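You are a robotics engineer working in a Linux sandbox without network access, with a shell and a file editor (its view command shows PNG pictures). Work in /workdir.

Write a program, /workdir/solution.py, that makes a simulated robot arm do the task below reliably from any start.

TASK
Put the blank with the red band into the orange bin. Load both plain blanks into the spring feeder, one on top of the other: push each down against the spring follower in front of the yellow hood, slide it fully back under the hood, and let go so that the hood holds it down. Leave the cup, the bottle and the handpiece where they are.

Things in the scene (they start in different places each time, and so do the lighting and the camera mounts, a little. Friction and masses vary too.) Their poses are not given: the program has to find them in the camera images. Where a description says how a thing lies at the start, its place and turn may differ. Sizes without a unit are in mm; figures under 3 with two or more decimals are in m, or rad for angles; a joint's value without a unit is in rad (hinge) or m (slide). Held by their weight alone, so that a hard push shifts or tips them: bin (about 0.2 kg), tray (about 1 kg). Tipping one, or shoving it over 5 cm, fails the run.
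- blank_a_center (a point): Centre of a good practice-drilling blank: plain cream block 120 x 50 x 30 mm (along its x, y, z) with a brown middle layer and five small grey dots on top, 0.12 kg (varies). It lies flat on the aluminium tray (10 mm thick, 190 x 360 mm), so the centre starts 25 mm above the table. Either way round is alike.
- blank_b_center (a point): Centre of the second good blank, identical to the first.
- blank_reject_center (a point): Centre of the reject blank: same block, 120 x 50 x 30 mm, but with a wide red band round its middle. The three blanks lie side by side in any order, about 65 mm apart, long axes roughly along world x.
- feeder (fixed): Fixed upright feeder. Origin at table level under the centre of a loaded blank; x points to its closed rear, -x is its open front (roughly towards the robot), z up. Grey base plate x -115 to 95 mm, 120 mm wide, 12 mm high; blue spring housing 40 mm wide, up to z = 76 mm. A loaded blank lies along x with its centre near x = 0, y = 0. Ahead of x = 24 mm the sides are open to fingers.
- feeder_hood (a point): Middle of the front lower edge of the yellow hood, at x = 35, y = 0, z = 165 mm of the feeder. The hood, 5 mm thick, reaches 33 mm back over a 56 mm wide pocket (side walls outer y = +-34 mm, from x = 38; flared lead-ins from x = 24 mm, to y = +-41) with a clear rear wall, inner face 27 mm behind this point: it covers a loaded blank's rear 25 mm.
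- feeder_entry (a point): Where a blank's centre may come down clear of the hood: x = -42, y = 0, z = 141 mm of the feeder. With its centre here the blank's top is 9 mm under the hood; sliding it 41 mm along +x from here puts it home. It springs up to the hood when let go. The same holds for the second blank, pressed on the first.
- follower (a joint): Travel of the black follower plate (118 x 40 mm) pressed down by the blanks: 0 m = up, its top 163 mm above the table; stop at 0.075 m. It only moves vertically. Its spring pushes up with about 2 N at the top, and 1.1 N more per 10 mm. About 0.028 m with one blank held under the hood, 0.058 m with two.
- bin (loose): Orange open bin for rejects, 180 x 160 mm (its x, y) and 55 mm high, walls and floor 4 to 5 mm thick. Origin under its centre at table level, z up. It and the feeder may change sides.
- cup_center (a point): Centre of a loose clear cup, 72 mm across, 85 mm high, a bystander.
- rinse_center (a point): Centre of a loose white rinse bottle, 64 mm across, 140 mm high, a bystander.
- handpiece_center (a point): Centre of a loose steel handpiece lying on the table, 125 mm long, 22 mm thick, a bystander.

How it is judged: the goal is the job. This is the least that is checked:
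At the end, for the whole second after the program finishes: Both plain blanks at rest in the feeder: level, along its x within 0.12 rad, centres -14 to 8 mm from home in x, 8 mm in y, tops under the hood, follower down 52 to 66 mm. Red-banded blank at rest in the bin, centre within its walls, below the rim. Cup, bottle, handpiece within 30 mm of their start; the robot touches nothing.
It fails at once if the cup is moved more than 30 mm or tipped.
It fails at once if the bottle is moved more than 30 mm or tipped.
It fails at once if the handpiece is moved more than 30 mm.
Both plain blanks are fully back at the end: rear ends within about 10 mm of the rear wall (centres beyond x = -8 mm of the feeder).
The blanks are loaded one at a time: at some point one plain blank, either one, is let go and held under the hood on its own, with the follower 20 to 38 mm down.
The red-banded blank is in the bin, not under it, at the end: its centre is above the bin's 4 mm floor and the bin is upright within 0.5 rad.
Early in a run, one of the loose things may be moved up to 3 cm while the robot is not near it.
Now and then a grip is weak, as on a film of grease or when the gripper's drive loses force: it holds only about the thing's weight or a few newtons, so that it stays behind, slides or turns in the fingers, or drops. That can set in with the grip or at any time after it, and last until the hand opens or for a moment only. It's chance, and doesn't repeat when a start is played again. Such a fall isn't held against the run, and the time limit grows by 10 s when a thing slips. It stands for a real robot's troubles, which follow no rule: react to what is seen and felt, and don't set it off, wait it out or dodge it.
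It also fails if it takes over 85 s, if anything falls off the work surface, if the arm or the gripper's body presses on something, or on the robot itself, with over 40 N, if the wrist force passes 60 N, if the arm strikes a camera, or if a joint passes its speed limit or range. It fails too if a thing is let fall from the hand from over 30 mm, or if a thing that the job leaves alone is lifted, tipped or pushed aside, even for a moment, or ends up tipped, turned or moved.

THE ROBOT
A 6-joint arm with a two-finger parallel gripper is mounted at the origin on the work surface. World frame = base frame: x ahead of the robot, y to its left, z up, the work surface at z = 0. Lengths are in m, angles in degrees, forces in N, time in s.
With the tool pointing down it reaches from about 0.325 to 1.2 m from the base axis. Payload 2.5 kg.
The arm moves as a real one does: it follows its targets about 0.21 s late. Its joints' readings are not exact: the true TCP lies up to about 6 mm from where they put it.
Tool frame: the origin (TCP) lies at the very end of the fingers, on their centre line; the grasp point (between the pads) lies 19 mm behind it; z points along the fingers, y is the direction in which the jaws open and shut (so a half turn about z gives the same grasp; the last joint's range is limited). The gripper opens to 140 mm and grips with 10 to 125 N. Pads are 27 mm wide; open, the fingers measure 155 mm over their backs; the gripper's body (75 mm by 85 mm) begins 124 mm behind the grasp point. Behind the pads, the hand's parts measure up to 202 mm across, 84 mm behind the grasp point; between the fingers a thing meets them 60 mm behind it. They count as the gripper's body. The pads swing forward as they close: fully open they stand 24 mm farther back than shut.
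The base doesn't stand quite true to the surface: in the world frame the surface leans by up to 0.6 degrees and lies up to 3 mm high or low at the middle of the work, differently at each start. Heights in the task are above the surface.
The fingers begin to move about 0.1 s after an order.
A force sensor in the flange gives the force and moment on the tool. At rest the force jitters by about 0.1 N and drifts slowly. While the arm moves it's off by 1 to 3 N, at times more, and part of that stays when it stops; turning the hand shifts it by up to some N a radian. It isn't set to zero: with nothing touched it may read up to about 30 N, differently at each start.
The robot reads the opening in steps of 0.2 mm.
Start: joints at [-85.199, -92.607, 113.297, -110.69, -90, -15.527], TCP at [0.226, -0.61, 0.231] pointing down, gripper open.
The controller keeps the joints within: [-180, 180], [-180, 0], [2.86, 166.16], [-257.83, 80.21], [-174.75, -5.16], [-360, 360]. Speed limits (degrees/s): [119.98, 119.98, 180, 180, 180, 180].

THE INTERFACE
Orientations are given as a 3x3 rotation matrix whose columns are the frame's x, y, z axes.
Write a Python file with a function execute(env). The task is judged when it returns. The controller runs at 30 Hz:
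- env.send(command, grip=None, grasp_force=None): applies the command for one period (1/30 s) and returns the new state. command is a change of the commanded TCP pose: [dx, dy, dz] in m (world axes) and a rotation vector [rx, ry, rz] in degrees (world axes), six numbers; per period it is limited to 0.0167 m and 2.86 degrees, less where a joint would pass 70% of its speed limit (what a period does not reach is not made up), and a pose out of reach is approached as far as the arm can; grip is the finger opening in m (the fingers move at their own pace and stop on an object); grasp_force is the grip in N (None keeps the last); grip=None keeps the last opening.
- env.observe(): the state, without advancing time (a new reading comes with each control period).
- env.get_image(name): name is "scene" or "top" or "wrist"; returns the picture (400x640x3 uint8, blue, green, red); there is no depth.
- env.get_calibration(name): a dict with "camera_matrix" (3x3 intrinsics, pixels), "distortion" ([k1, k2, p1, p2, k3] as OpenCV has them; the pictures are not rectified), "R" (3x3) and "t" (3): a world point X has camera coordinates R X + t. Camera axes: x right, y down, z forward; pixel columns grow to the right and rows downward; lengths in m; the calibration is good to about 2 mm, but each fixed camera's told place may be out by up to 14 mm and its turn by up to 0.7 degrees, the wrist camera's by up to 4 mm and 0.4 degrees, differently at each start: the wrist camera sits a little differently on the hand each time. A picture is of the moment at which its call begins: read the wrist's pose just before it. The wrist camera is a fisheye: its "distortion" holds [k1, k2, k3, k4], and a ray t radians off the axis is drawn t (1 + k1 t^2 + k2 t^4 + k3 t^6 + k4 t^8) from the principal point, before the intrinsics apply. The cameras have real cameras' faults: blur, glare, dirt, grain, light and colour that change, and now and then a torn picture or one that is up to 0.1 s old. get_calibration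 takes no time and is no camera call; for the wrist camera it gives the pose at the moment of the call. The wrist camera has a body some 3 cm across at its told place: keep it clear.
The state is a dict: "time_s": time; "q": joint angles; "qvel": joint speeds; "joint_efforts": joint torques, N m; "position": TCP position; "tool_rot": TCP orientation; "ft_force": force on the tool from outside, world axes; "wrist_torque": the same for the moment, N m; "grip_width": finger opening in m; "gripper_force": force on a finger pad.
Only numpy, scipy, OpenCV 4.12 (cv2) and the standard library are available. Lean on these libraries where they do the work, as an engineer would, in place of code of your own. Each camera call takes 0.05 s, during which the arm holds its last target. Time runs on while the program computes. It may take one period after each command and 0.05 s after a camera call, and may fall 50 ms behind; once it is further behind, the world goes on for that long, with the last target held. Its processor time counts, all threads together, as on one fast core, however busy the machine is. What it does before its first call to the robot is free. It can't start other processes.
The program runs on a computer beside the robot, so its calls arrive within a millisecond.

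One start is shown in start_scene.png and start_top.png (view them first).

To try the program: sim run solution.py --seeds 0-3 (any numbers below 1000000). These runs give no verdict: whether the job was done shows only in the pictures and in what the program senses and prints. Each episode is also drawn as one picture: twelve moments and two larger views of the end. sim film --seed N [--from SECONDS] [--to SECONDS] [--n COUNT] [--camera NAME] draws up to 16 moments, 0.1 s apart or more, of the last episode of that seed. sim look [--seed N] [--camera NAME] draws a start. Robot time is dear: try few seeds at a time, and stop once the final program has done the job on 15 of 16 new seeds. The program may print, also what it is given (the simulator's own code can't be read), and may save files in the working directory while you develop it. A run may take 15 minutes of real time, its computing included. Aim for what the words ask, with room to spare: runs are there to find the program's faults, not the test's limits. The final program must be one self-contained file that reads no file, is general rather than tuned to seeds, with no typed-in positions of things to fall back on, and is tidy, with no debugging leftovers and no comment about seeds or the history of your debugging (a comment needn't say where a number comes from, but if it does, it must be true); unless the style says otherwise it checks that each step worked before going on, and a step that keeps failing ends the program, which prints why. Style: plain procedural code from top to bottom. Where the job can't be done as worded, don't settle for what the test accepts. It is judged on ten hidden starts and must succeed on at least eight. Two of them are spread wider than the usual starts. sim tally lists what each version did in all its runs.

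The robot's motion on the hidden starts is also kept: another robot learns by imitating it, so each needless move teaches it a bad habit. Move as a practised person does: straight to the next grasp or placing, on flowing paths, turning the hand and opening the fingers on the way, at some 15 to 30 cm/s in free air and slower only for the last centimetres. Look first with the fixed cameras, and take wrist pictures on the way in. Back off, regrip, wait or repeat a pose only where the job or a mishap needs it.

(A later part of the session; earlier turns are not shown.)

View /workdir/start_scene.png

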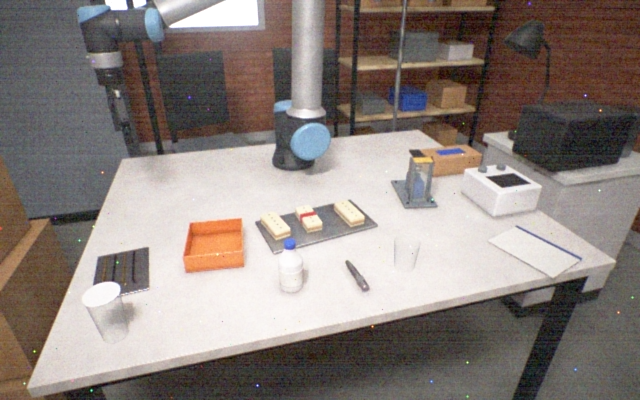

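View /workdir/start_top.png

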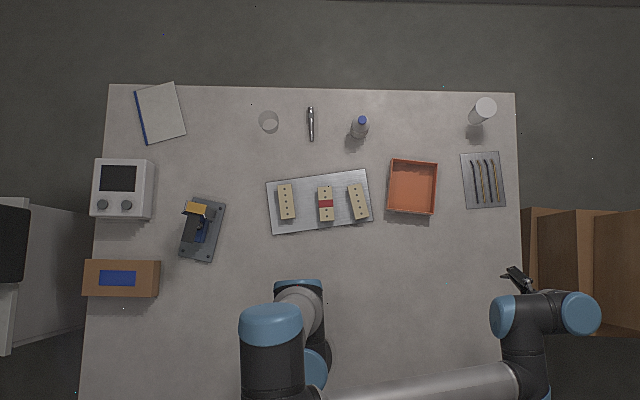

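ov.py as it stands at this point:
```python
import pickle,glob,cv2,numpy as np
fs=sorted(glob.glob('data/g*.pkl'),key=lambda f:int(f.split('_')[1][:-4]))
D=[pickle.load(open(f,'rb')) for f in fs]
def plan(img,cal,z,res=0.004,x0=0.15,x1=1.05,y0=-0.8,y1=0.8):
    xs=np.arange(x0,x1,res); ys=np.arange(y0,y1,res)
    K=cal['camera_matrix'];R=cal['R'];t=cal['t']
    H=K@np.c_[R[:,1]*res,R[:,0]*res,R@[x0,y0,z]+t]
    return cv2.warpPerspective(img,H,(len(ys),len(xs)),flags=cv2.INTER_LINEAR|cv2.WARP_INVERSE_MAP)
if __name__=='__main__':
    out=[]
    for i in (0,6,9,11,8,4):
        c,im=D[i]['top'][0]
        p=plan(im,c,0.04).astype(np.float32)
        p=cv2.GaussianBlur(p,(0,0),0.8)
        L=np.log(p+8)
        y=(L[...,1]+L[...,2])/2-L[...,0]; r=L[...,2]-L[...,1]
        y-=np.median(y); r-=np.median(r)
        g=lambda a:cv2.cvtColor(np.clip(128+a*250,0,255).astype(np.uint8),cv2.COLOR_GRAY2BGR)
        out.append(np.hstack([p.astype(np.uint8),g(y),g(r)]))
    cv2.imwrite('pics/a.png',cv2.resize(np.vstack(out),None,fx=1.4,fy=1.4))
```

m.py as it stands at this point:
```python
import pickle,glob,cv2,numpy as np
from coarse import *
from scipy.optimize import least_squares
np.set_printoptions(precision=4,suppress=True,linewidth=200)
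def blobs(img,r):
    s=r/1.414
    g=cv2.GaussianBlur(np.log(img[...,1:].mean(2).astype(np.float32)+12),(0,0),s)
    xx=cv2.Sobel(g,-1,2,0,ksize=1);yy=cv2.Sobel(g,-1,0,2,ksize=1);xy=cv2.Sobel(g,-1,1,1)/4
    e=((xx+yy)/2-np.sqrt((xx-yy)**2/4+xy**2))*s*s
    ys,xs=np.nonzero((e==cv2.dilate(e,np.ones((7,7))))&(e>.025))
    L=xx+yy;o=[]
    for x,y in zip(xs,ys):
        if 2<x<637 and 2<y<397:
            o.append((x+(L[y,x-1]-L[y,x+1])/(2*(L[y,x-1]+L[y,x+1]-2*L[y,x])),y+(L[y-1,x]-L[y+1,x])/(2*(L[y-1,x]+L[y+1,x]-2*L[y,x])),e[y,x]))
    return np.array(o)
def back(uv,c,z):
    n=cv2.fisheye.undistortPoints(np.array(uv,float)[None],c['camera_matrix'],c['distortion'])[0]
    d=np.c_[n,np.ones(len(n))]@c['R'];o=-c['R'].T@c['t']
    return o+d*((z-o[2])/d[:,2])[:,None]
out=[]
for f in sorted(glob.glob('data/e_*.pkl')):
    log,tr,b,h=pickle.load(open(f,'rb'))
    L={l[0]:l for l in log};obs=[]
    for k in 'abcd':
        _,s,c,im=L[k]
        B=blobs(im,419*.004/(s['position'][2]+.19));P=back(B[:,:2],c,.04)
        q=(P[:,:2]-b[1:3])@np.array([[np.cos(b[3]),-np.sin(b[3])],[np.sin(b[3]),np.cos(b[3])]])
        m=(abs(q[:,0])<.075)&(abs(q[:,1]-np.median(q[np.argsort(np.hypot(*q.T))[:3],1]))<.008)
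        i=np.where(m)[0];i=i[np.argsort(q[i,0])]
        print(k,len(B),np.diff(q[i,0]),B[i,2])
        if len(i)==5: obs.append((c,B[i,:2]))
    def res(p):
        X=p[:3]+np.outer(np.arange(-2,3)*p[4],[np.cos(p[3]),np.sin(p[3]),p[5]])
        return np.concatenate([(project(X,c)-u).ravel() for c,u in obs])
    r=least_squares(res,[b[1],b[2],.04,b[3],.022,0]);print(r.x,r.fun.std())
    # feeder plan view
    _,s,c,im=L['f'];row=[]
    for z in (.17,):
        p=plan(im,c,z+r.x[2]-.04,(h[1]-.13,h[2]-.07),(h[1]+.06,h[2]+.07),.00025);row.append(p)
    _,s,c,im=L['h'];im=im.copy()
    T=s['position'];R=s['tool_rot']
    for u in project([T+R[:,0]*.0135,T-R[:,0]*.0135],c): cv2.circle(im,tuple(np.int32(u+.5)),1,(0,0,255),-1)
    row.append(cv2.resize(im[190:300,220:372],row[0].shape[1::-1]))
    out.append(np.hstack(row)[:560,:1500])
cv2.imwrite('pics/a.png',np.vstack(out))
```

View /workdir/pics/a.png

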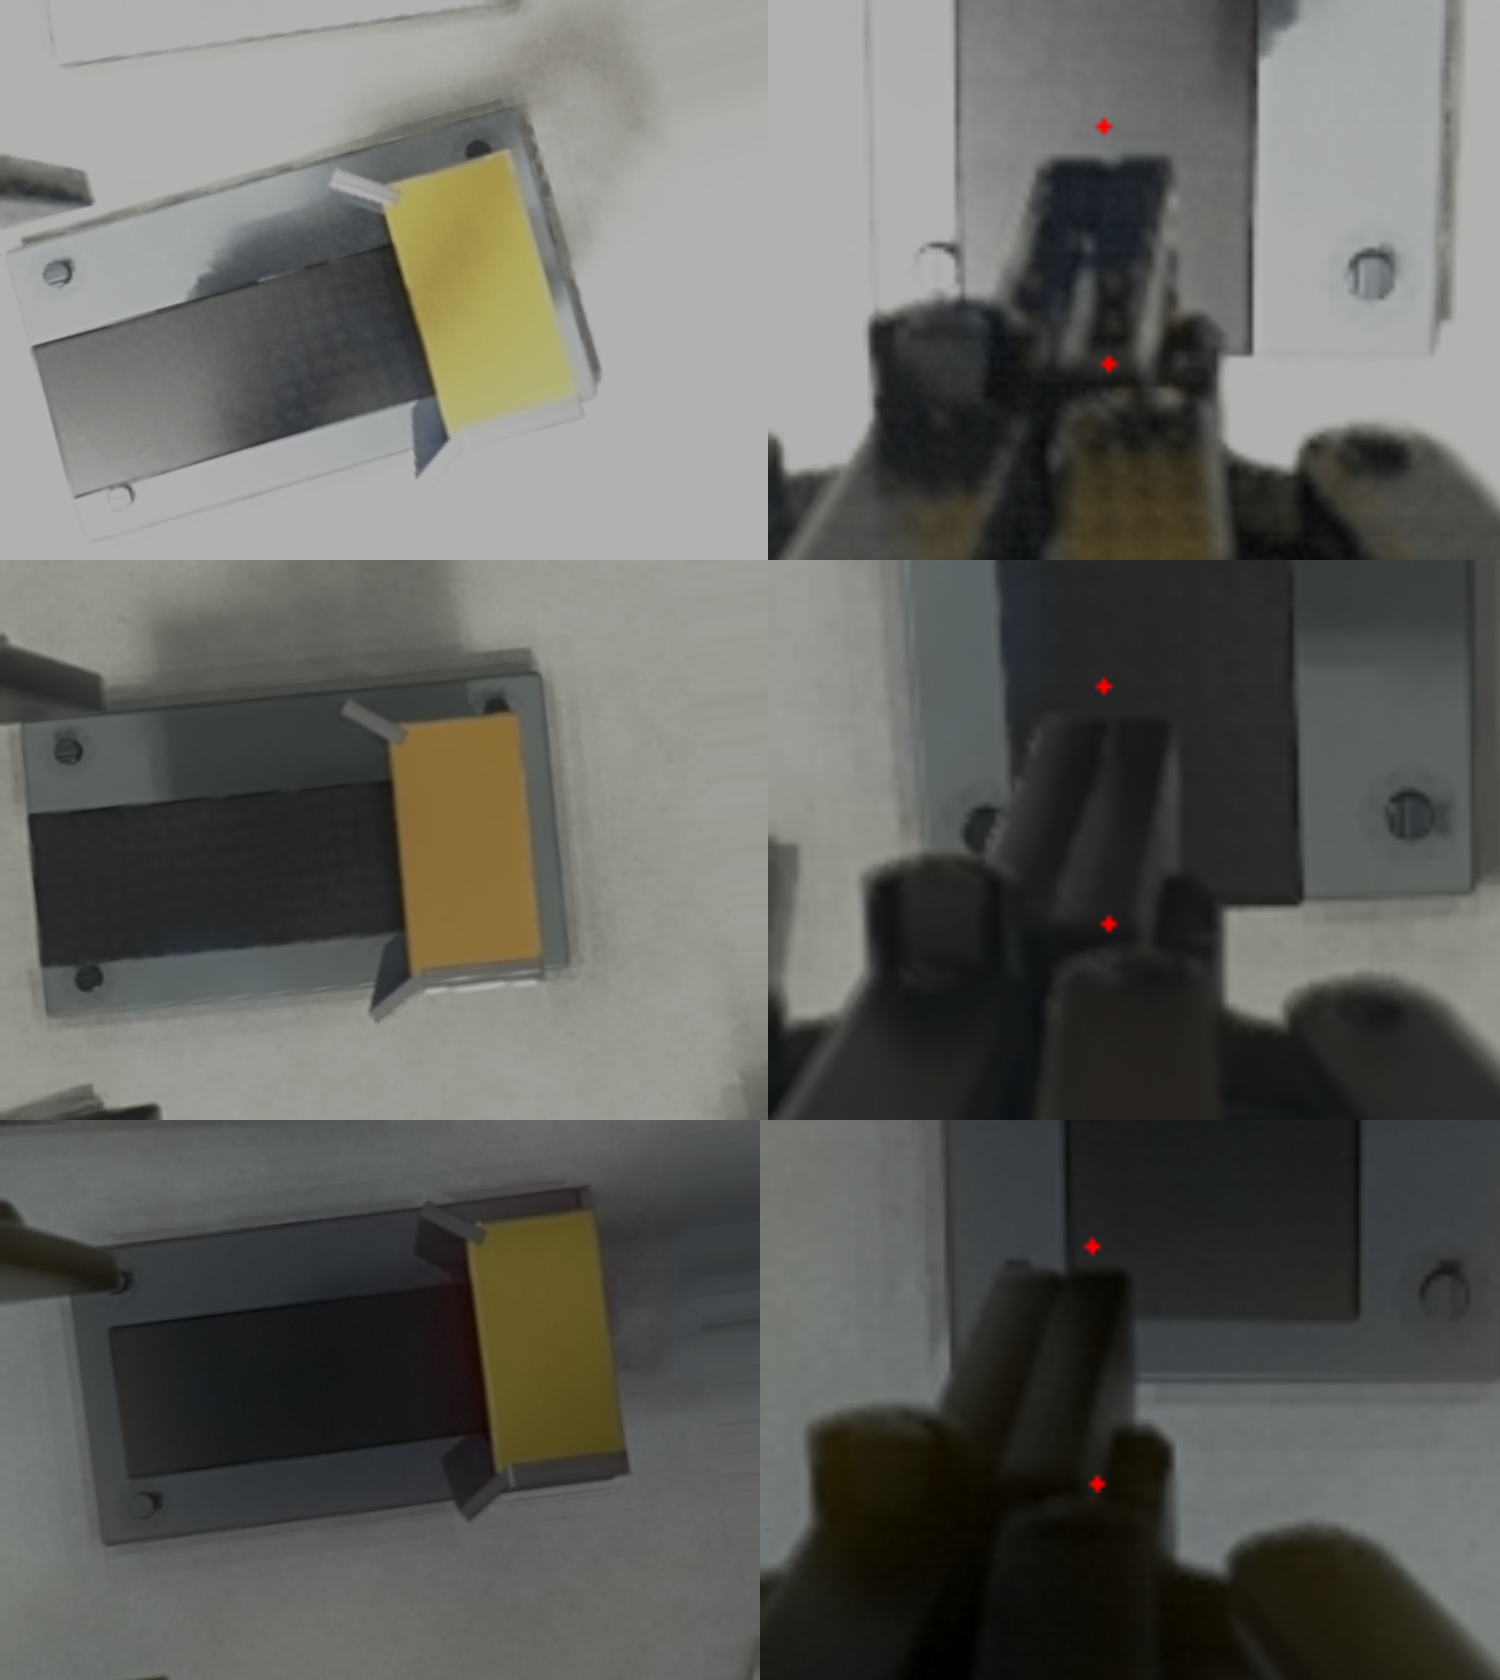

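```bash
cd /workdir; cat > solution.py <<'E'
"""Put the red-banded blank in the bin and load both plain blanks into the spring feeder.

The top camera gives a rough layout; wrist pictures taken on the way refine it and
watch the blank in the fingers. A pose is [x, y, z, yaw, pitch] in m and rad. The hand's
pose is that of the TCP with z pointing up, so a hand pointing down has pitch 0.
"""
from types import SimpleNamespace

import cv2
import numpy as np
from scipy.optimize import least_squares
from scipy.spatial.transform import Rotation

cv2.setNumThreads(1)

# Blank, about its centre.
BLANK = np.array([0.120, 0.050, 0.030])
DOTS = np.array([[0.022 * i, 0.0, 0.0153] for i in range(-2, 3)])
DOT_RADIUS = 0.004
BAND = (0.030, 0.050)
ON_TRAY_Z = 0.025

# Bin, about its origin.
BIN = np.array([0.180, 0.160, 0.055])
BIN_FLOOR = 0.004

# Feeder, in its own frame; heights are those of a blank's centre.
HOOD_CENTRE = np.array([0.0515, -0.003, 0.170, 0.0, 0.0])
HOOD_FACE = (0.033, 0.062)
ENTRY_X, HOME_X = -0.043, -0.0005
OVER_Z, RESTING_Z, HELD_Z, PRESSED_Z = 0.208, 0.180, 0.150, 0.142

# Hand and motion.
PERIOD = 1 / 30
PICTURE_GAP = 0.16
FINGER_ROW = 214            # the fingers fill the wrist picture below this row
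OPEN, GRIP_FORCE = 0.078, 30.0
GRASP_DEPTH = 0.010         # TCP below the blank's centre
HOVER = 0.055               # TCP above the grasp before the final descent
LOW_TRAVEL, HIGH_TRAVEL = 0.165, 0.205
SPEED, TURN_SPEED = 0.23, 1.0
ATTEMPTS = 5
TIME_LIMIT = 80.0

YELLOW, RED, DARK = range(3)


# ---------------------------------------------------------------- poses

def frame(pose):
    matrix = np.eye(4)
    matrix[:3, :3] = Rotation.from_euler("ZY", pose[3:]).as_matrix()
    matrix[:3, 3] = pose[:3]
    return matrix


def pose_of(matrix):
    yaw = np.arctan2(matrix[1, 0], matrix[0, 0])
    return np.r_[matrix[:3, 3], yaw, -np.arcsin(np.clip(matrix[2, 0], -1, 1))]


def compose(base, local):
    return pose_of(frame(base) @ frame(local))


def relative(base, pose):
    return pose_of(np.linalg.inv(frame(base)) @ frame(pose))


def place(pose, points):
    matrix = frame(pose)
    return points @ matrix[:3, :3].T + matrix[:3, 3]


def at(x=0.0, y=0.0, z=0.0):
    return np.array([x, y, z, 0.0, 0.0])


def facing(pose, yaw):
    """The same box, named by whichever of its two ends points nearer to yaw."""
    turns = np.round((yaw - pose[3]) / np.pi)
    return np.r_[pose[:3], pose[3] + turns * np.pi, pose[4] * (-1) ** turns]


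def apart(a, b):
    return np.linalg.norm(a[:2] - b[:2])


# ---------------------------------------------------------------- pictures

def project(points, cal):
    seen = np.reshape(points, (1, -1, 3)) @ cal["R"].T + cal["t"]
    model = cv2.fisheye if len(cal["distortion"]) == 4 else cv2
    pixels, _ = model.projectPoints(seen, np.zeros(3), np.zeros(3),
                                    cal["camera_matrix"], cal["distortion"])
    return pixels.reshape(-1, 2)


def camera_place(cal):
    return -cal["R"].T @ cal["t"]


def on_top_face(pixels, cal, pose):
    """Where the rays of wrist pixels meet the plane of a blank's top."""
    rays = cv2.fisheye.undistortPoints(pixels[None], cal["camera_matrix"], cal["distortion"])[0]
    rays = np.c_[rays, np.ones(len(rays))] @ cal["R"]
    normal, eye = frame(pose)[:3, 2], camera_place(cal)
    return eye + rays * ((place(pose, DOTS[2]) - eye) @ normal / (rays @ normal))[:, None]


def colours(image):
    """Yellowness, redness and darkness; log ratios make them indifferent to shade."""
    logs = cv2.log(cv2.GaussianBlur(image.astype(np.float32), (0, 0), 0.7) + 12)
    mixed = cv2.transform(logs, np.float32([[-1, 0.5, 0.5], [0, -1, 1], [0, -0.5, -0.5]]))
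    return mixed - np.median(mixed[::10, ::10].reshape(-1, 3), axis=0)


def find_boxes(channel, cal, centre, span, cell, size, yaws, count=1):
    """Best (contrast, pose) of level rectangles that are brighter than all four of their sides.

    The search covers span metres about centre, at centre's height, in steps of cell.
    """
    length, width, third, rim = (2 * int(v / cell / 2) + 1
                                 for v in (*size, size[0] / 3, size[1] / 5))
    half = np.hypot(*span) / 2 + size[0] / 2 + size[1] / 3
    knots = 2 * int(half / cell / 8) + 2
    side = 8 * knots
    ticks = (np.arange(knots) - (knots - 1) / 2) * 8 * cell
    grid = np.stack([*np.meshgrid(ticks, ticks), np.zeros((knots, knots))], -1) + centre[:3]
    lookup = project(grid, cal).reshape(knots, knots, 2).astype(np.float32)
    plan = cv2.remap(channel, cv2.resize(lookup, (side, side)), None, cv2.INTER_LINEAR)
    middle = (side - 1) / 2
    allowed = np.zeros_like(plan)
    reach = np.array(span) / 2 / cell
    cv2.rectangle(allowed, np.int32(middle - reach), np.int32(middle + reach), 1, -1)

    found = []
    for yaw in yaws:
        turn = cv2.getRotationMatrix2D((middle, middle), np.degrees(yaw), 1)
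        view = cv2.warpAffine(plan, turn, (side, side))
        parts, ends, flanks = (cv2.blur(view, k) for k in ((third, width), (rim, width), (length, rim)))
        inside = np.minimum.reduce([np.roll(parts, s * third, 1) for s in (-1, 0, 1)])
        outside = np.maximum.reduce(
            [np.roll(ends, s * ((length + rim) // 2 + 1), 1) for s in (-1, 1)]
            + [np.roll(flanks, s * ((width + rim) // 2 + 1), 0) for s in (-1, 1)])
        score = (inside - outside) * cv2.warpAffine(allowed, turn, (side, side))
        for _ in range(count):
            _, contrast, _, spot = cv2.minMaxLoc(score)
            offset = (cv2.invertAffineTransform(turn) @ [*spot, 1] - middle) * cell
            found.append((contrast, np.r_[centre[:2] + offset, centre[2], yaw, 0.0]))
            cv2.circle(score, spot, width, 0, -1)
    best = []
    for contrast, pose in sorted(found, key=lambda f: -f[0]):
        if all(apart(pose, other) > size[1] for _, other in best):
            best.append((contrast, pose))
    return best[:count]


def edge(start, end, top, bottom, channel):
    """Samples of an upright face whose outside lies to the right of start -> end.

    Each row is x, y, top z, bottom z, outward x, outward y, channel.
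    """
    along = np.subtract(end, start)
    length = np.linalg.norm(along)
    spots = np.linspace(start, end, 14)
    rest = [top, bottom, along[1] / length, -along[0] / length, channel]
    return np.c_[spots, np.tile(rest, (len(spots), 1))]


def box_edges(size, top, channel):
    corners = np.array([[1, -1], [1, 1], [-1, 1], [-1, -1], [1, -1]]) * size[:2] / 2
    return np.vstack([edge(0.9 * a + 0.1 * b, 0.1 * a + 0.9 * b, top, top - size[2], channel)
                      for a, b in zip(corners, corners[1:])])


BIN_EDGES = box_edges(BIN, BIN[2], RED)
FEEDER_EDGES = np.vstack([
    edge((0.035, 0.024), (0.035, -0.025), 0.170, 0.165, YELLOW),     # hood
    edge((0.043, -0.034), (0.065, -0.034), 0.170, 0.170, YELLOW),
    edge((0.068, -0.030), (0.068, 0.024), 0.170, 0.170, YELLOW),
    edge((0.065, 0.028), (0.043, 0.028), 0.170, 0.170, YELLOW),
    edge((-0.055, -0.020), (0.030, -0.020), 0.163, 0.163, DARK),     # follower
    edge((0.030, 0.020), (-0.055, 0.020), 0.163, 0.163, DARK),
    edge((-0.059, 0.017), (-0.059, -0.017), 0.163, 0.163, DARK)])


def fit_outline(channels, cal, edges, pose, reaches, height_weight):
    """Level pose that lays the outline on the picture's edges, or None. NaN pixels are hidden."""
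    normals = np.c_[edges[:, 4:6], np.zeros(len(edges))]
    rows = np.arange(len(edges))
    height = pose[2]
    for reach in reaches:
        eye = relative(pose, at(*camera_place(cal)))[:2]
        face_shows = np.sum((eye - edges[:, :2]) * edges[:, 4:6], axis=1) > 0
        points = np.c_[edges[:, :2], np.where(face_shows, edges[:, 3], edges[:, 2])]
        pixels = project(place(pose, points), cal)
        outward = project(place(pose, points + 0.001 * normals), cal) - pixels
        outward /= np.linalg.norm(outward, axis=1, keepdims=True)
        offsets = np.arange(-reach - 3, reach + 4)
        probes = (pixels[:, None] + offsets[:, None] * outward[:, None]).astype(np.float32)
        profile = cv2.remap(channels, probes, None, cv2.INTER_LINEAR, borderValue=(np.nan,) * 3)
        profile = profile[rows, :, edges[:, 6].astype(int)]
        drop = np.nan_to_num(profile[:, :-2] - profile[:, 2:])
        peak = 2 + np.argmax(drop[:, 2:-2], axis=1)
        before, top, after = (drop[rows, peak + k] for k in (-1, 0, 1))
        good = (top > 0.08) & (top >= np.maximum(before, after)) & (before * after != 0)
        if good.sum() < 24:
            return None
        shift = offsets[peak + 1] + (before - after) / (2 * np.minimum(before + after - 2 * top, -1e-6))
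        targets = (pixels + shift[:, None] * outward)[good]
        points, outward = points[good], outward[good]

        def misfit(p):
            gaps = project(place(np.r_[p, 0.0], points), cal) - targets
            return np.r_[np.sum(gaps * outward, axis=1), height_weight * (p[2] - height)]

        fit = least_squares(misfit, pose[:4], loss="soft_l1", f_scale=max(0.4, reach / 15),
                            x_scale=[1, 1, 1, 15], max_nfev=8)
        pose = np.r_[fit.x, 0.0]
    fitting = normals[good][np.abs(fit.fun[:-1]) < 1.5]
    return pose if min(np.sum(np.abs(fitting[:, :2]) > 0.5, axis=0)) >= 9 else None


def beside_load(picture, in_hand):
    """The picture's colours with the fingers and the held blank blanked out."""
    channels = colours(picture.image)
    corners = np.array([[x, y, z] for x in (-1, 1) for y in (-1, 1) for z in (-1, 1)])
    corners = place(compose(picture.hand, in_hand), corners * (BLANK / 2 + 0.002))
    cv2.fillConvexPoly(channels, cv2.convexHull(np.int32(project(corners, picture.cal))), (np.nan,) * 3)
    channels[FINGER_ROW:] = np.nan
    return channels


def find_feeder(picture, in_hand, guess, rough):
    channels = beside_load(picture, in_hand)
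    if rough:
        yellow = np.nan_to_num(channels[..., YELLOW] - channels[..., RED])
        (contrast, hood), = find_boxes(yellow, picture.cal, compose(guess, HOOD_CENTRE), (0.09, 0.09),
                                       0.002, HOOD_FACE, guess[3] + np.radians(np.arange(-15, 16, 5)))
        if contrast < 0.12:
            return None
        guess = compose(hood, -HOOD_CENTRE)
    return fit_outline(channels, picture.cal, FEEDER_EDGES, guess, (6, 3), 30)


def find_dots(picture, guess, reach):
    """Pixels of the strongest dot-sized dark spots around a guessed blank."""
    cal = picture.cal
    scale = cal["camera_matrix"][0, 0] / np.linalg.norm(place(guess, DOTS[2]) - camera_place(cal))
    centre = project(place(guess, DOTS[2]), cal)[0]
    margin = scale * (reach + 0.06)
    low, high = (np.clip(centre + s * margin, 0, picture.image.shape[1::-1]).astype(int) for s in (-1, 1))
    if min(high - low) < 20:
        return np.empty((0, 2))
    patch = picture.image[low[1]:high[1], low[0]:high[0]].astype(np.float32)
    sigma = scale * DOT_RADIUS / np.sqrt(2)
    grey = cv2.GaussianBlur(cv2.log(patch[..., 1] + patch[..., 2] + 24), (0, 0), sigma)
    xx, yy = cv2.Sobel(grey, -1, 2, 0, ksize=1), cv2.Sobel(grey, -1, 0, 2, ksize=1)
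    bowl = xx + yy
    roundness = (bowl - np.hypot(xx - yy, cv2.Sobel(grey, -1, 1, 1) / 2)) * sigma ** 2 / 2
    peaks = (roundness == cv2.dilate(roundness, np.ones((7, 7)))) & (roundness > 0.03)
    y, x = np.nonzero(peaks[3:-3, 3:-3])
    strongest = np.argsort(-roundness[y + 3, x + 3])[:60]
    y, x = y[strongest] + 3, x[strongest] + 3
    nudges = [np.clip((a - b) / (2 * np.minimum(a + b - 2 * bowl[y, x], -1e-9)), -2, 2)
              for a, b in ((bowl[y, x - 1], bowl[y, x + 1]), (bowl[y - 1, x], bowl[y + 1, x]))]
    return np.c_[x + nudges[0], y + nudges[1]] + low


def fit_dots(cal, pixels, dots, start):
    """Pose from matched dots, or None; the pitch of start is kept unless the dots contradict it."""
    def misfit(p):
        return (project(place(np.r_[p, start[len(p):]], dots), cal) - pixels).ravel()

    fit = least_squares(misfit, start[:4], method="lm")
    if np.linalg.norm(fit.fun) > 0.9:
        tilted = least_squares(misfit, np.r_[fit.x, start[4]], method="lm", max_nfev=60)
        if tilted.cost < fit.cost / 6:
            fit = tilted
    return np.r_[fit.x, start[len(fit.x):]] if np.linalg.norm(fit.fun) < 1.8 else None


def looks_right(picture, pose, banded):
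    """Whether the top of a blank at pose is cream, with or without the red band as asked."""
    spots = np.array([[x, y, BLANK[2] / 2] for x in (-0.033, 0.0, 0.033) for y in (-0.012, 0.012)])
    pixels = project(place(pose, spots), picture.cal).astype(np.float32)
    samples = cv2.remap(picture.image, pixels[None], None, cv2.INTER_LINEAR)
    blue, green, red = np.log(samples.reshape(3, 2, 3).mean(axis=1) + 12).T
    redness = red - green
    has_band = redness[1] - max(redness[0], redness[2]) > 0.15
    return has_band == banded and np.max((red + green) / 2 - blue) > -0.1


def find_blank(picture, guess, banded, reach, avoid=()):
    """Pose of the blank whose row of dots is nearest to guess, or None."""
    pixels = find_dots(picture, guess, reach)
    if len(pixels) < 4:
        return None
    spots = on_top_face(pixels, picture.cal, guess)
    gaps = np.linalg.norm(spots[:, None] - spots, axis=2)
    heading = frame(guess)[:3, 0]
    ahead = (spots - spots[:, None]) @ heading > 0
    layouts = [[0, 1, 3, 4]] if banded else [[0, 1, 2, 3, 4], [0, 1, 2, 3], [1, 2, 3, 4]]
    rows = []
    for layout in layouts:
        along = DOTS[layout, 0]
        length = along[-1] - along[0]
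        first, last = np.nonzero(ahead & (gaps > 0.75 * length) & (gaps < 1.35 * length))
        stride = (spots[last] - spots[first]) / length
        centres = spots[first] - along[0] * stride
        expected = centres[:, None] + along[:, None] * stride[:, None]
        misses = np.linalg.norm(expected[:, :, None] - spots, axis=3)
        for k in np.nonzero(misses.min(axis=2).max(axis=1) < 0.004)[0]:
            distance = np.linalg.norm(centres[k] - place(guess, DOTS[2]))
            if distance < reach:
                start = np.r_[centres[k] - [0, 0, DOTS[2, 2]], np.arctan2(*stride[k, 1::-1]), guess[4]]
                rows.append((distance + 0.03 * (5 - len(layout)), layout, misses[k].argmin(axis=1), start))
    for _, layout, members, start in sorted(rows, key=lambda row: row[0])[:6]:
        if any(np.linalg.norm(start[:3] - other[:3]) < 0.04 for other in avoid):
            continue
        pose = fit_dots(picture.cal, pixels[members], DOTS[layout], start)
        if pose is not None and abs(pose[2] - guess[2]) < 0.06 and looks_right(picture, pose, banded):
            return facing(pose, guess[3])
    return None


def survey(env):
    """Rough poses of the bin, the feeder, the reject and the plain blanks from the top camera."""
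    cal = env.get_calibration("top")
    channels = colours(np.median([env.get_image("top") for _ in range(3)], axis=0))
    yellow, red = channels[..., YELLOW].copy(), channels[..., RED].copy()
    cream = np.clip(yellow, -0.05, 0.3) - 1.5 * np.clip(red - 0.06, 0, 0.3)
    within_reach, yaws = (0.7, 1.3), np.radians(np.arange(-60, 61, 10))

    def look(name, channel, centre, span, cell, size, least, count=1):
        boxes = find_boxes(channel, cal, centre, span, cell, size, yaws, count)
        if len(boxes) < count or boxes[-1][0] < least:
            raise RuntimeError(f"the top camera does not show {name}")
        return [pose for _, pose in boxes]

    rim, = look("the bin", red, at(0.65, 0, BIN[2]), within_reach, 0.008, BIN[:2], 0.08)
    hood, = look("the hood", yellow - red, at(0.65, 0, HOOD_CENTRE[2]), within_reach, 0.005, HOOD_FACE, 0.08)
    band, = look("the red band", red, at(0.65, 0, ON_TRAY_Z + BLANK[2] / 2), within_reach, 0.005, BAND, 0.08)
    tops = look("two plain blanks", cream, band, (0.36, 0.62), 0.004, BLANK[:2], 0.02, count=2)
    reject, *plain = (top - at(z=BLANK[2] / 2) for top in (band, *tops))
    return rim - at(z=BIN[2]), compose(hood, -HOOD_CENTRE), reject, plain


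# ---------------------------------------------------------------- motion
# The commanded pose is a sum of smooth legs that overlap in time, which rounds the
# corners and lets a correction be added without stopping.

def hand_pose(state):
    matrix = np.eye(4)
    matrix[:3, :3] = np.asarray(state["tool_rot"]) * [1, -1, -1]
    matrix[:3, 3] = state["position"]
    return pose_of(matrix)


def start_arm(env):
    state = env.observe()
    pose = hand_pose(state)
    return SimpleNamespace(env=env, state=state, now=state["time_s"], hand=pose, sent=pose, goal=pose,
                           legs=[], grip=OPEN, pictured=0.0, idle_force=state["ft_force"],
                           in_hand=None, gripped=None, unseen=0, deadline=TIME_LIMIT)


def time_left(arm):
    return max([0.0] + [begin + duration - arm.now for begin, duration, _ in arm.legs])


def add_leg(arm, goal, duration, overlap=0.0):
    """Go on to goal, starting overlap seconds before the planned motion ends."""
    arm.legs.append((arm.now + max(0.0, time_left(arm) - overlap), duration, goal - arm.goal))
    arm.goal = goal


def steer(arm, goal):
    """Bend the motion under way so that it ends at goal."""
    change = goal - arm.goal
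    needed = max(np.linalg.norm(change[:3]) / 0.06, np.abs(change[3:]).max() / 0.5, 0.15)
    add_leg(arm, goal, max(needed, min(0.6 * time_left(arm), 0.6)), overlap=np.inf)


def halt(arm):
    """Drop the planned motion and stay where the hand is."""
    arm.legs, arm.goal = [], arm.sent
    add_leg(arm, arm.hand, 0.1 + np.linalg.norm(arm.hand[:3] - arm.sent[:3]) / 0.15)


def travel(arm, goal, feeder):
    """Plan an arc to goal that clears the things on the table."""
    if apart(arm.goal, goal) < 0.05 and abs(arm.goal[2] - goal[2]) < 0.08:
        add_leg(arm, goal, max(0.5, abs(goal[3] - arm.goal[3]) / TURN_SPEED), overlap=0.2)
        return
    passes_feeder = min(apart(p, feeder) for p in np.linspace(arm.goal, goal, 20)) < 0.17
    height = max(HIGH_TRAVEL if passes_feeder else LOW_TRAVEL, goal[2])
    rise = height - arm.goal[2]
    overlap = 0.3
    if rise > 0.02:
        duration = 0.25 + rise / 0.28
        add_leg(arm, arm.goal + at(z=rise), duration, overlap=0.2)
        overlap = 0.5 * duration
    duration = 0.3 + max(apart(arm.goal, goal) / SPEED, abs(goal[3] - arm.goal[3]) / TURN_SPEED)
    add_leg(arm, np.r_[goal[:2], height, goal[3:]], duration, overlap)
    if height > goal[2]:
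        add_leg(arm, goal, 0.4 + (height - goal[2]) / 0.28, overlap=min(0.55, 0.4 * duration))


def advance(arm, looking=True):
    """Run one control period; returns a wrist picture when one is due, else None."""
    arm.now = arm.env.observe()["time_s"]
    if arm.now > arm.deadline:
        raise RuntimeError("out of time")
    arm.legs = [leg for leg in arm.legs if leg[0] + leg[1] > arm.now]
    wanted = arm.goal.copy()
    for begin, duration, change in arm.legs:
        u = np.clip((arm.now + PERIOD - begin) / duration, 0, 1)
        wanted -= change * (1 - u * u * (3 - 2 * u))
    change = wanted - arm.sent
    change /= max(1, np.linalg.norm(change[:3]) / 0.016, np.linalg.norm(change[3:]) / 0.045)
    turn = Rotation.from_matrix(frame(arm.sent + change)[:3, :3] @ frame(arm.sent)[:3, :3].T)
    arm.state = arm.env.send(np.r_[change[:3], turn.as_rotvec(degrees=True)], arm.grip, GRIP_FORCE)
    arm.sent, arm.hand, arm.now = arm.sent + change, hand_pose(arm.state), arm.state["time_s"]
    if not looking or arm.now - arm.pictured < PICTURE_GAP:
        return None
    arm.pictured = arm.now
    cal = arm.env.get_calibration("wrist")
    return SimpleNamespace(hand=arm.hand, cal=cal, image=arm.env.get_image("wrist"))


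def arrived(arm, within):
    """Whether the hand is near its goal, or has had ample time to get there."""
    return np.linalg.norm(arm.hand[:3] - arm.goal[:3]) < within or (
        not arm.legs and np.abs(arm.state["qvel"]).max() < 0.4)


def contact_force(arm):
    return np.asarray(arm.state["ft_force"]) - arm.idle_force


def open_hand(arm):
    arm.grip, arm.in_hand = OPEN, None
    until = arm.now + 0.6
    while arm.state["grip_width"] < BLANK[1] + 0.008 and arm.now < until:
        advance(arm, looking=False)


# ---------------------------------------------------------------- holding a blank

def hand_for(arm, pose):
    """The hand pose that brings the held blank to pose."""
    return pose_of(frame(pose) @ np.linalg.inv(frame(arm.in_hand)))


def watch_load(arm, blank, picture):
    """Follow the held blank; returns False once it has left the fingers."""
    if picture:
        seen = find_blank(picture, compose(picture.hand, arm.in_hand), blank.banded, 0.04)
        arm.unseen = arm.unseen + 1 if seen is None else 0
        if seen is not None:
            arm.in_hand = relative(picture.hand, seen)
    if arm.state["grip_width"] < BLANK[1] - 0.008 or arm.in_hand[2] < -0.02:
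        return False
    blank.pose = compose(arm.hand, arm.in_hand)
    return True


def slipped(arm):
    change = arm.in_hand - arm.gripped
    return np.linalg.norm(change[:3]) > 0.005 or abs(change[4]) > 0.08


def set_down(arm, blank, pose):
    """Bring the held blank to rest at pose and let go."""
    goal = hand_for(arm, pose)
    goal[4] = np.clip(goal[4], -0.5, 0.5)
    add_leg(arm, goal, 0.4 + np.linalg.norm(goal[:3] - arm.goal[:3]) / 0.12, overlap=0.2)
    while not arrived(arm, 0.002) and watch_load(arm, blank, advance(arm)):
        if np.linalg.norm(contact_force(arm)) > 15:
            break
    halt(arm)
    open_hand(arm)
    blank.pose = pose


def lose(arm, blank, why):
    """Stop after the blank has left the fingers; it is to be looked for below its last place."""
    print(f"{arm.now:.1f} s: the {blank.name} {why}")
    halt(arm)
    arm.grip, arm.in_hand = OPEN, None
    arm.deadline = TIME_LIMIT + 10
    blank.lost = True


# ---------------------------------------------------------------- steps of the job

def search(arm, blank, world):
    """Find a fallen blank with the wrist camera, looking from higher up if need be."""
    avoid = [b.pose for b in world.blanks if b is not blank and not b.banded and not blank.banded]
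    below = np.r_[blank.pose[:2], world.table + BLANK[2] / 2 + 0.005, blank.pose[3], 0.0]
    for height, back in ((0.0, 0.0), (0.24, 0.05), (0.32, 0.12), (0.32, -0.06)):
        if height:
            add_leg(arm, arm.goal + at(z=max(0.0, height - arm.goal[2])), 0.8)
            add_leg(arm, np.r_[below[:2] - [back, 0], arm.goal[2], below[3], 0.0], 0.8, overlap=0.4)
        earlier, until = None, arm.now + time_left(arm) + 0.7
        while arm.now < until:
            picture = advance(arm)
            if not picture:
                continue
            seen = find_blank(picture, below, blank.banded, 0.25, avoid)
            if seen is None and apart(below, world.feeder) < 0.15:
                seen = find_blank(picture, below + at(z=RESTING_Z - 0.02), blank.banded, 0.12, avoid)
            if seen is not None and earlier is not None and np.linalg.norm((seen - earlier)[:3]) < 0.008:
                halt(arm)
                blank.pose, blank.lost = facing(seen, world.feeder[3]), False
                return
            earlier = seen
    raise RuntimeError(f"the {blank.name} cannot be found lying dots up")


def grasp_pose(pose):
    return compose(np.r_[pose[:4], np.clip(pose[4], -0.5, 0.5)], at(z=-GRASP_DEPTH))


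def pick(arm, blank, world):
    """Grip the blank by its middle, homing in on it with the wrist camera."""
    straddling = apart(arm.goal, blank.pose) < 0.03
    hover = np.clip(arm.goal[2] - grasp_pose(blank.pose)[2], 0, HOVER) if straddling else HOVER
    travel(arm, grasp_pose(blank.pose) + at(z=hover), world.feeder)
    fixes, descending, patience = [], False, arm.now + time_left(arm) + 1.5
    while not (descending and arrived(arm, 0.004)):
        near = apart(arm.hand, blank.pose) < 0.2
        picture = advance(arm, looking=near and (not descending or time_left(arm) > 0.2))
        seen = find_blank(picture, blank.pose, blank.banded, 0.065) if picture else None
        if seen is not None:
            fixes.append(seen)
            blank.pose = np.median(fixes[-3:], axis=0)
            steer(arm, grasp_pose(blank.pose) + at(z=0 if descending else hover))
        if descending:
            if np.linalg.norm(contact_force(arm)) > 12:
                print(f"{arm.now:.1f} s: the fingers met something beside the {blank.name}")
                halt(arm)
                add_leg(arm, arm.goal + at(z=0.04), 0.5)
                return False
        elif (len(fixes) >= 3 and apart(fixes[-1], blank.pose) < 0.006 and time_left(arm) < 0.4
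              and apart(arm.hand, arm.goal) < 0.025):
            descending, arm.idle_force = True, arm.state["ft_force"]
            add_leg(arm, grasp_pose(blank.pose), 0.2 + hover / 0.12, overlap=0.3)
        elif arm.now > patience:
            blank.lost = True
            return False

    arm.grip, until = 0.0, arm.now + 0.7
    while arm.state["gripper_force"] < GRIP_FORCE / 2 and arm.now < until:
        advance(arm, looking=False)
    arm.in_hand = relative(arm.hand, blank.pose) * [1, 0, 1, 0, 1]
    seen = find_blank(look_now(arm), blank.pose, blank.banded, 0.02)
    if abs(arm.state["grip_width"] - BLANK[1]) > 0.005:
        print(f"{arm.now:.1f} s: the fingers did not close on the {blank.name}")
        open_hand(arm)
        add_leg(arm, arm.goal + at(z=HOVER), 0.5)
        return False
    if seen is not None:
        blank.pose, arm.in_hand = seen, relative(arm.hand, seen)
    arm.gripped, arm.unseen = arm.in_hand, 0
    return True


def look_now(arm):
    arm.pictured = -np.inf
    return advance(arm)


def carry(arm, blank, picture, origin):
    """Check the load on the way; one that slips as it is lifted is put back for a new grip."""
    if not watch_load(arm, blank, picture):
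        lose(arm, blank, "left the fingers")
        return False
    if slipped(arm) and apart(arm.hand, origin) < 0.02 and arm.hand[2] < origin[2] + 0.1:
        print(f"{arm.now:.1f} s: the {blank.name} slipped as it was lifted")
        halt(arm)
        set_down(arm, blank, origin + at(z=0.001))
        return False
    return True


def put_in_bin(arm, blank, world):
    """Lower the held blank to the bin's floor, let go and rise."""
    def over_floor(height):
        return hand_for(arm, np.r_[world.bin[:2], world.table + BIN_FLOOR + BLANK[2] / 2 + height,
                                   world.bin[3], 0.0])

    origin, fixes, height = blank.pose, [], BIN[2] + 0.02
    travel(arm, over_floor(height), world.feeder)
    lowering, patience = False, arm.now + time_left(arm) + 1.5
    while not (lowering and arrived(arm, 0.003)):
        picture = advance(arm)
        if not carry(arm, blank, picture, origin):
            return
        if picture and not lowering and apart(arm.hand, world.bin) < 0.2:
            seen = fit_outline(beside_load(picture, arm.in_hand), picture.cal, BIN_EDGES,
                               world.bin, (50, 12, 4), 600)
            if seen is not None:
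                fixes.append(seen)
                world.bin = np.median(fixes[-3:], axis=0)
            steer(arm, over_floor(height))
        if lowering:
            if np.linalg.norm(contact_force(arm)) > 8:
                halt(arm)
                break
        elif len(fixes) >= 2 and time_left(arm) < 0.4 and apart(arm.hand, arm.goal) < 0.025:
            lowering, arm.idle_force = True, arm.state["ft_force"]
            add_leg(arm, over_floor(0.004), 0.7, overlap=0.3)
        elif arm.now > patience:
            raise RuntimeError("the wrist camera does not show the bin")
    open_hand(arm)
    withdraw(arm, blank, LOW_TRAVEL)


def withdraw(arm, blank, height):
    """Start the open hand upwards and see where the blank has come to lie."""
    add_leg(arm, np.r_[arm.goal[:2], height, arm.goal[3], 0.0], 0.3 + (height - arm.goal[2]) / 0.28, overlap=np.inf)
    for _ in range(4):
        seen = find_blank(look_now(arm), blank.pose, blank.banded, 0.04)
        if seen is not None:
            blank.pose = seen
            return
    blank.lost = True


def bring_to_feeder(arm, blank, world):
    """Carry the held blank to just above the entry, measuring the feeder if it is still empty."""
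    def over_entry():
        return hand_for(arm, compose(world.feeder, at(ENTRY_X, 0, OVER_Z)))

    origin = blank.pose
    travel(arm, over_entry(), world.feeder)
    patience = arm.now + time_left(arm) + 2.0
    while not (len(world.feeder_fixes) >= 3 and apart(arm.hand, arm.goal) < 0.012 and time_left(arm) < 0.3):
        picture = advance(arm)
        if not carry(arm, blank, picture, origin):
            return False
        if picture and apart(arm.hand, world.feeder) < 0.2:
            measure_feeder(arm, picture, world)
            steer(arm, over_entry())
        if arm.now > patience:
            raise RuntimeError("the wrist camera does not show the feeder")
    if slipped(arm):
        print(f"{arm.now:.1f} s: the {blank.name} shifted in the fingers")
        set_down(arm, blank, compose(world.feeder, at(ENTRY_X, 0, RESTING_Z)))
        return False
    return True


def measure_feeder(arm, picture, world):
    """Add a wrist fix of the feeder, which needs the follower bare and fully up."""
    if world.follower_up and relative(world.feeder, compose(picture.hand, arm.in_hand))[2] > RESTING_Z:
        fixes = world.feeder_fixes
        seen = find_feeder(picture, arm.in_hand, world.feeder, rough=True)
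        if seen is not None:
            fixes.append(seen)
            world.feeder = np.median(fixes[-3:], axis=0)


def under_hood(blank, world):
    x, y, z = relative(world.feeder, blank.pose)[:3]
    return -0.028 < x < 0.01 and abs(y) < 0.015 and abs(z - HELD_Z) < 0.012


def press_and_slide(arm, blank, world):
    """Push the held blank down against the spring, slide it home, ease it up and let go."""
    def in_feeder(x, z):
        return pose_of(frame(compose(world.feeder, at(x, 0, z))) @ np.linalg.inv(frame(arm.gripped)))

    x = relative(world.feeder, blank.pose)[0] if under_hood(blank, world) else ENTRY_X
    if x == ENTRY_X:
        arm.idle_force = arm.state["ft_force"]
    goal = in_feeder(x, PRESSED_Z)
    add_leg(arm, goal, 0.3 + abs(goal[2] - arm.goal[2]) / 0.11, overlap=0.15)
    sliding, trouble = False, None
    while not trouble and not (sliding and arrived(arm, 0.002)):
        picture = advance(arm)
        if not watch_load(arm, blank, picture):
            lose(arm, blank, "left the fingers")
            return
        if picture and not sliding:
            measure_feeder(arm, picture, world)
            steer(arm, in_feeder(x, PRESSED_Z))
        force = contact_force(arm)
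        if slipped(arm):
            trouble = "slipped in the fingers"
        elif np.linalg.norm(force[:2]) > 16 or force[2] > 25:
            trouble = "met resistance"
        elif not sliding and relative(world.feeder, blank.pose)[2] < PRESSED_Z + 0.006:
            sliding, world.follower_up = True, False
            add_leg(arm, in_feeder(HOME_X, PRESSED_Z), 0.75, overlap=np.inf)

    if trouble:
        print(f"{arm.now:.1f} s: the {blank.name} {trouble} in the feeder")
        halt(arm)
        x = relative(world.feeder, blank.pose)[0]
        rest = at(x, 0, HELD_Z) if under_hood(blank, world) and x > -0.022 else at(min(x, -0.032), 0, RESTING_Z)
        set_down(arm, blank, compose(world.feeder, rest))
        seen = find_blank(look_now(arm), blank.pose, blank.banded, 0.04)
        blank.pose = blank.pose if seen is None else seen
        return
    add_leg(arm, in_feeder(HOME_X, HELD_Z - 0.002), 0.25)
    while not arrived(arm, 0.004):
        advance(arm, looking=False)
    open_hand(arm)
    blank.pose = compose(world.feeder, at(HOME_X, 0, HELD_Z))
    withdraw(arm, blank, HIGH_TRAVEL)


def in_place(blank, world):
    if blank.lost:
        return False
    if blank.banded:
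        x, y, z = relative(world.bin, blank.pose)[:3]
        return abs(x) < BIN[0] / 2 - 0.02 and abs(y) < BIN[1] / 2 - 0.02 and z < 0.035
    x, y, z, yaw, _ = relative(world.feeder, blank.pose)
    return x > -0.005 and abs(y) < 0.006 and abs(z - HELD_Z) < 0.008 and abs(yaw) < 0.09


def do_job(env):
    bin_pose, feeder, reject, plain = survey(env)
    arm = start_arm(env)
    plain.sort(key=lambda pose: apart(pose, bin_pose))
    blanks = [SimpleNamespace(name=name, pose=pose, banded=pose is reject, lost=False)
              for name, pose in zip(("reject", "first blank", "second blank"), (reject, *plain))]
    world = SimpleNamespace(bin=bin_pose, feeder=feeder, feeder_fixes=[], follower_up=True,
                            table=0.0, blanks=blanks)

    for blank in blanks:
        for attempt in range(ATTEMPTS + 1):
            if blank.lost:
                search(arm, blank, world)
            if in_place(blank, world):
                break
            if attempt == ATTEMPTS:
                raise RuntimeError(f"the {blank.name} is not in place after {ATTEMPTS} attempts")
            if not pick(arm, blank, world):
                continue
            if blank.banded:
                if attempt == 0:
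                    world.table = world.bin[2] = blank.pose[2] - ON_TRAY_Z
                put_in_bin(arm, blank, world)
            elif under_hood(blank, world) or bring_to_feeder(arm, blank, world):
                press_and_slide(arm, blank, world)
        print(f"{arm.now:.1f} s: the {blank.name} is in place")

    while not arrived(arm, 0.002):
        advance(arm, looking=False)


def execute(env):
    try:
        do_job(env)
    except RuntimeError as reason:
        print(f"Stopped: {reason}")
E
cat > t1.py <<'E'
import solution as S, numpy as np, time, pickle, glob
from ov import D
from types import SimpleNamespace as NS
np.set_printoptions(precision=4,suppress=True,linewidth=200)
for d in D:
    it=iter(d['top']); env=NS(get_calibration=lambda n:d['top'][0][0],get_image=lambda n:next(it)[1])
    o=S.find_boxes; sc=[]
    def fb(*a,**k):
        a=list(a);n=a[7];a[7]=n+1;r=o(*a);sc.append([round(x[0],2) for x in r]);return r[:n]
    S.find_boxes=fb;t=time.time();b,f,r,p=S.survey(env);S.find_boxes=o
    print(round(time.time()-t,2),sc,*[x[[0,1,3]].round(2) for x in (b,f,r,*p)])
for f in sorted(glob.glob('data/e_*.pkl')):
    log,tr,b,h=pickle.load(open(f,'rb'))
    for tag,s,c,im in log:
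        pic=NS(hand=S.hand_pose(s),cal=c,image=im);t=time.time()
        if tag[0] in 'abcd':
            r=S.find_blank(pic,np.array([b[1],b[2],.025,b[3],0]),False,.065)
        else:
            r=S.find_feeder(pic,S.at(z=.01),S.compose(np.array([h[1],h[2],.17,h[3],0]),-S.HOOD_CENTRE),True)
        print(tag,pic.hand,r,round(time.time()-t,3))
E
python3 t1.py
```

```text
0.15 [[0.38, 0.03], [0.22, 0.07], [0.17, 0.07], [0.08, 0.06, 0.03]] [ 0.41 -0.34  0.  ] [ 0.54  0.38 -0.35] [0.53 0.2  0.  ] [ 0.47 -0.03 -0.35] [0.49 0.09 0.  ]
0.11 [[0.4, 0.04], [0.28, 0.06], [0.3, 0.04], [0.13, 0.12, 0.03]] [ 0.62 -0.28  0.17] [ 0.59  0.38 -0.35] [ 0.5   0.09 -1.05] [ 0.5  -0.03  0.52] [ 0.51  0.2  -0.87]
0.1 [[0.31, 0.04], [0.2, 0.09], [0.29, 0.12], [0.15, 0.15, 0.02]] [ 0.57  0.42 -0.17] [ 0.58 -0.3  -0.17] [ 0.43 -0.09  1.05] [ 0.49  0.12 -0.35] [ 0.44  0.01 -0.35]
0.1 [[0.36, 0.02], [0.24, 0.07], [0.25, 0.06], [0.16, 0.13, 0.01]] [0.51 0.37 0.  ] [ 0.56 -0.32  0.17] [0.57 0.13 1.05] [ 0.49 -0.09 -0.35] [ 0.52  0.03 -0.17]
0.1 [[0.39, 0.02], [0.2, 0.1], [0.27, 0.09], [0.14, 0.13, 0.01]] [ 0.49 -0.36  0.  ] [0.51 0.27 0.52] [ 0.61 -0.06 -0.87] [0.57 0.04 0.17] [ 0.62 -0.15 -0.35]
0.1 [[0.44, 0.03], [0.18, 0.08], [0.27, 0.07], [0.13, 0.11, 0.01]] [ 0.54 -0.34  0.17] [ 0.52  0.38 -0.17] [ 0.48 -0.03  1.05] [0.47 0.08 0.17] [ 0.45  0.19 -0.35]
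0.1 [[0.41, 0.03], [0.19, 0.09], [0.3, 0.11], [0.15, 0.14, 0.01]] [0.45 0.4  0.17] [ 0.41 -0.34  0.87] [ 0.58 -0.01 -1.05] [ 0.59  0.2  -0.17] [0.57 0.08 0.17]
0.11 [[0.41, 0.03], [0.21, 0.07], [0.29, 0.1], [0.15, 0.15, 0.06]] [ 0.45 -0.37  0.  ] [0.47 0.41 0.  ] [ 0.62 -0.12  1.05] [ 0.59 -0.03  0.7 ] [0.6  0.09 0.  ]
0.09 [[0.41, 0.04], [0.22, 0.06], [0.3, 0.09], [0.15, 0.14, 0.01]] [ 0.56  0.33 -0.17] [ 0.54 -0.37  0.52] [ 0.47 -0.15 -1.05] [ 0.48  0.06 -0.17] [ 0.49 -0.05 -0.52]
0.11 [[0.38, 0.01], [0.21, 0.06], [0.24, 0.08], [0.06, 0.04, 0.04]] [ 0.58 -0.38  0.17] [0.5  0.24 0.  ] [0.52 0.05 0.7 ] [ 0.5  -0.18 -0.52] [0.57 0.26 1.05]
0.1 [[0.46, 0.04], [0.26, 0.09], [0.29, 0.06], [0.14, 0.13, 0.02]] [ 0.56  0.37 -0.17] [ 0.6  -0.34  0.35] [ 0.51 -0.11  0.52] [ 0.51  0.02 -0.52] [ 0.56  0.13 -0.35]
0.11 [[0.26, 0.03], [0.13, 0.03], [0.14, 0.08], [0.1, 0.04, 0.01]] [ 0.63 -0.29  0.  ] [ 0.55  0.34 -0.17] [0.41 0.02 0.7 ] [0.41 0.14 0.52] [ 0.42 -0.07 -0.17]
0.1 [[0.4, 0.05], [0.18, 0.07], [0.28, 0.1], [0.14, 0.14, 0.04]] [ 0.58 -0.27 -0.17] [0.59 0.38 0.  ] [ 0.54  0.08 -0.87] [0.53 0.16 0.17] [ 0.55 -0.07  0.  ]
0.1 [[0.26, 0.04], [0.16, 0.06], [0.24, 0.09], [0.14, 0.12, 0.01]] [0.54 0.39 0.17] [ 0.54 -0.39  0.52] [ 0.47  0.05 -0.87] [ 0.46 -0.16  0.  ] [ 0.46 -0.05  0.52]
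0.09 [[0.42, 0.02], [0.15, 0.08], [0.25, 0.1], [0.16, 0.15, 0.03]] [ 0.47  0.39 -0.17] [ 0.54 -0.44  0.52] [ 0.53 -0.04 -0.17] [0.5  0.04 0.7 ] [0.44 0.14 0.17]
0.09 [[0.43, 0.04], [0.13, 0.08], [0.24, 0.06], [0.14, 0.13, 0.01]] [0.62 0.32 0.  ] [ 0.55 -0.39  0.  ] [0.5  0.02 0.7 ] [ 0.47 -0.13  0.  ] [ 0.47 -0.23 -0.17]
am [ 0.2291 -0.6018  0.2308 -1.2051  0.    ] None 0.0
am [ 0.2503 -0.5527  0.2283 -1.1359  0.0001] None 0.001
am [ 0.2882 -0.4654  0.2239 -1.0127  0.0001] None 0.001
am [ 0.3355 -0.3559  0.218  -0.8584 -0.    ] None 0.002
am [ 0.3847 -0.241   0.2116 -0.6963 -0.0001] None 0.006
am [ 0.4285 -0.1372  0.206  -0.5497 -0.0001] None 0.002
am [ 0.4602 -0.0608  0.2019 -0.4422 -0.    ] [ 0.4649 -0.02    0.0266 -0.4103  0.    ] 0.005
am [ 0.4736 -0.0279  0.2002 -0.3963 -0.0001] [ 0.4647 -0.0205  0.0267 -0.4159  0.    ] 0.006
a [ 0.4746 -0.0254  0.2    -0.3929 -0.    ] [ 0.4647 -0.0205  0.0267 -0.4175  0.    ] 0.005
b [ 0.4746 -0.0252  0.1005 -0.3927  0.0002] [ 0.4647 -0.0217  0.0272 -0.4164  0.    ] 0.01
c [ 0.4746 -0.0252  0.0604 -0.3927  0.0001] [ 0.4645 -0.0221  0.0271 -0.4154  0.    ] 0.01
d [ 0.4748 -0.0253  0.2491 -0.3927 -0.0003] [ 0.4646 -0.0199  0.0262 -0.4175  0.    ] 0.004
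e [ 0.4379  0.3975  0.25   -0.2619  0.    ] [ 0.5241  0.3794 -0.0049 -0.2733  0.    ] 0.016
f [ 0.4934  0.3833  0.2103 -0.2619  0.0001] [ 0.524   0.3792 -0.0033 -0.2797  0.    ] 0.013
g [ 0.4939  0.3832  0.21   -0.2618 -0.    ] [ 0.5238  0.3789 -0.0031 -0.274   0.    ] 0.012
h [ 0.4939  0.3832  0.21   -0.2618 -0.    ] [ 0.5238  0.3789 -0.0031 -0.2738  0.    ] 0.012
am [ 0.2287 -0.6014  0.2308 -1.2051  0.    ] None 0.0
am [ 0.2475 -0.5494  0.2284 -1.1359  0.0001] None 0.0
am [ 0.281  -0.4569  0.224  -1.0127  0.0001] None 0.002
am [ 0.3229 -0.3411  0.2182 -0.8584  0.    ] None 0.001
am [ 0.3664 -0.2196  0.2117 -0.6963 -0.0001] None 0.002
am [ 0.4049 -0.1098  0.206  -0.5497 -0.0001] None 0.003
am [ 0.4328 -0.029   0.2019 -0.4422 -0.0001] [ 0.4301  0.0097  0.0206 -0.4158  0.    ] 0.004
am [ 0.4444  0.0057  0.2001 -0.3963  0.0001] [ 0.4298  0.0092  0.0211 -0.4211  0.    ] 0.004
a [ 0.4453  0.0083  0.2    -0.3929  0.    ] [ 0.4298  0.0092  0.0209 -0.4224  0.    ] 0.008
b [ 0.4453  0.0085  0.1006 -0.3927  0.0002] [ 0.4298  0.0089  0.0213 -0.4225  0.    ] 0.009
c [ 0.4453  0.0085  0.0604 -0.3927  0.0001] [ 0.4299  0.0088  0.0216 -0.4218  0.    ] 0.01
d [ 0.4455  0.0085  0.2491 -0.3927 -0.0003] [ 0.4297  0.0093  0.0213 -0.4214  0.    ] 0.004
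e [ 0.4787 -0.2898  0.25   -0.1314  0.    ] [ 0.564  -0.302  -0.0099 -0.0851  0.    ] 0.013
f [ 0.5358 -0.2977  0.2103 -0.1308  0.0001] [ 0.5639 -0.3007 -0.0113 -0.1016  0.    ] 0.014
g [ 0.5363 -0.2978  0.21   -0.1309 -0.    ] [ 0.5639 -0.3008 -0.0116 -0.0998  0.    ] 0.013
h [ 0.5363 -0.2978  0.21   -0.1309  0.    ] [ 0.564  -0.3006 -0.0108 -0.1037  0.    ] 0.013
am [ 0.2294 -0.6019  0.2308 -1.1927  0.    ] None 0.001
am [ 0.2524 -0.5532  0.2283 -1.0465  0.0001] None 0.001
am [ 0.2935 -0.4664  0.2239 -0.7863  0.    ] None 0.001
am [ 0.3449 -0.3578  0.218  -0.4602 -0.    ] None 0.001
am [ 0.3982 -0.2437  0.2116 -0.1177 -0.0001] [ 0.5037 -0.039   0.0253  0.4783  0.    ] 0.004
am [ 0.4458 -0.1406  0.206   0.1919 -0.0001] [ 0.5024 -0.0409  0.0255  0.4774  0.    ] 0.004
am [ 0.4804 -0.0646  0.2019  0.4189 -0.    ] [ 0.5015 -0.0427  0.0253  0.4713  0.    ] 0.004
am [ 0.495  -0.032   0.2002  0.5156 -0.    ] [ 0.5009 -0.0436  0.0238  0.4664  0.    ] 0.005
a [ 0.4961 -0.0295  0.2     0.523   0.    ] [ 0.5008 -0.0437  0.0234  0.4657  0.    ] 0.006
b [ 0.4962 -0.0293  0.1006  0.5236  0.0001] [ 0.5011 -0.0442  0.0234  0.4652  0.    ] 0.009
c [ 0.4962 -0.0293  0.0604  0.5236  0.0001] [ 0.5011 -0.0444  0.0239  0.4659  0.    ] 0.011
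d [ 0.4964 -0.0294  0.2491  0.5236 -0.0002] [ 0.5006 -0.0434  0.0236  0.4669  0.    ] 0.005
e [ 0.4822  0.3784  0.25   -0.1296  0.    ] None 0.006
f [ 0.5392  0.3715  0.2103 -0.131   0.0001] [ 0.5876  0.3531 -0.0062 -0.1203  0.    ] 0.013
g [ 0.5397  0.3715  0.21   -0.1309 -0.    ] [ 0.5878  0.3531 -0.0072 -0.1211  0.    ] 0.012
h [ 0.5397  0.3715  0.21   -0.1309 -0.    ] [ 0.5877  0.3531 -0.0078 -0.1192  0.    ] 0.012
```

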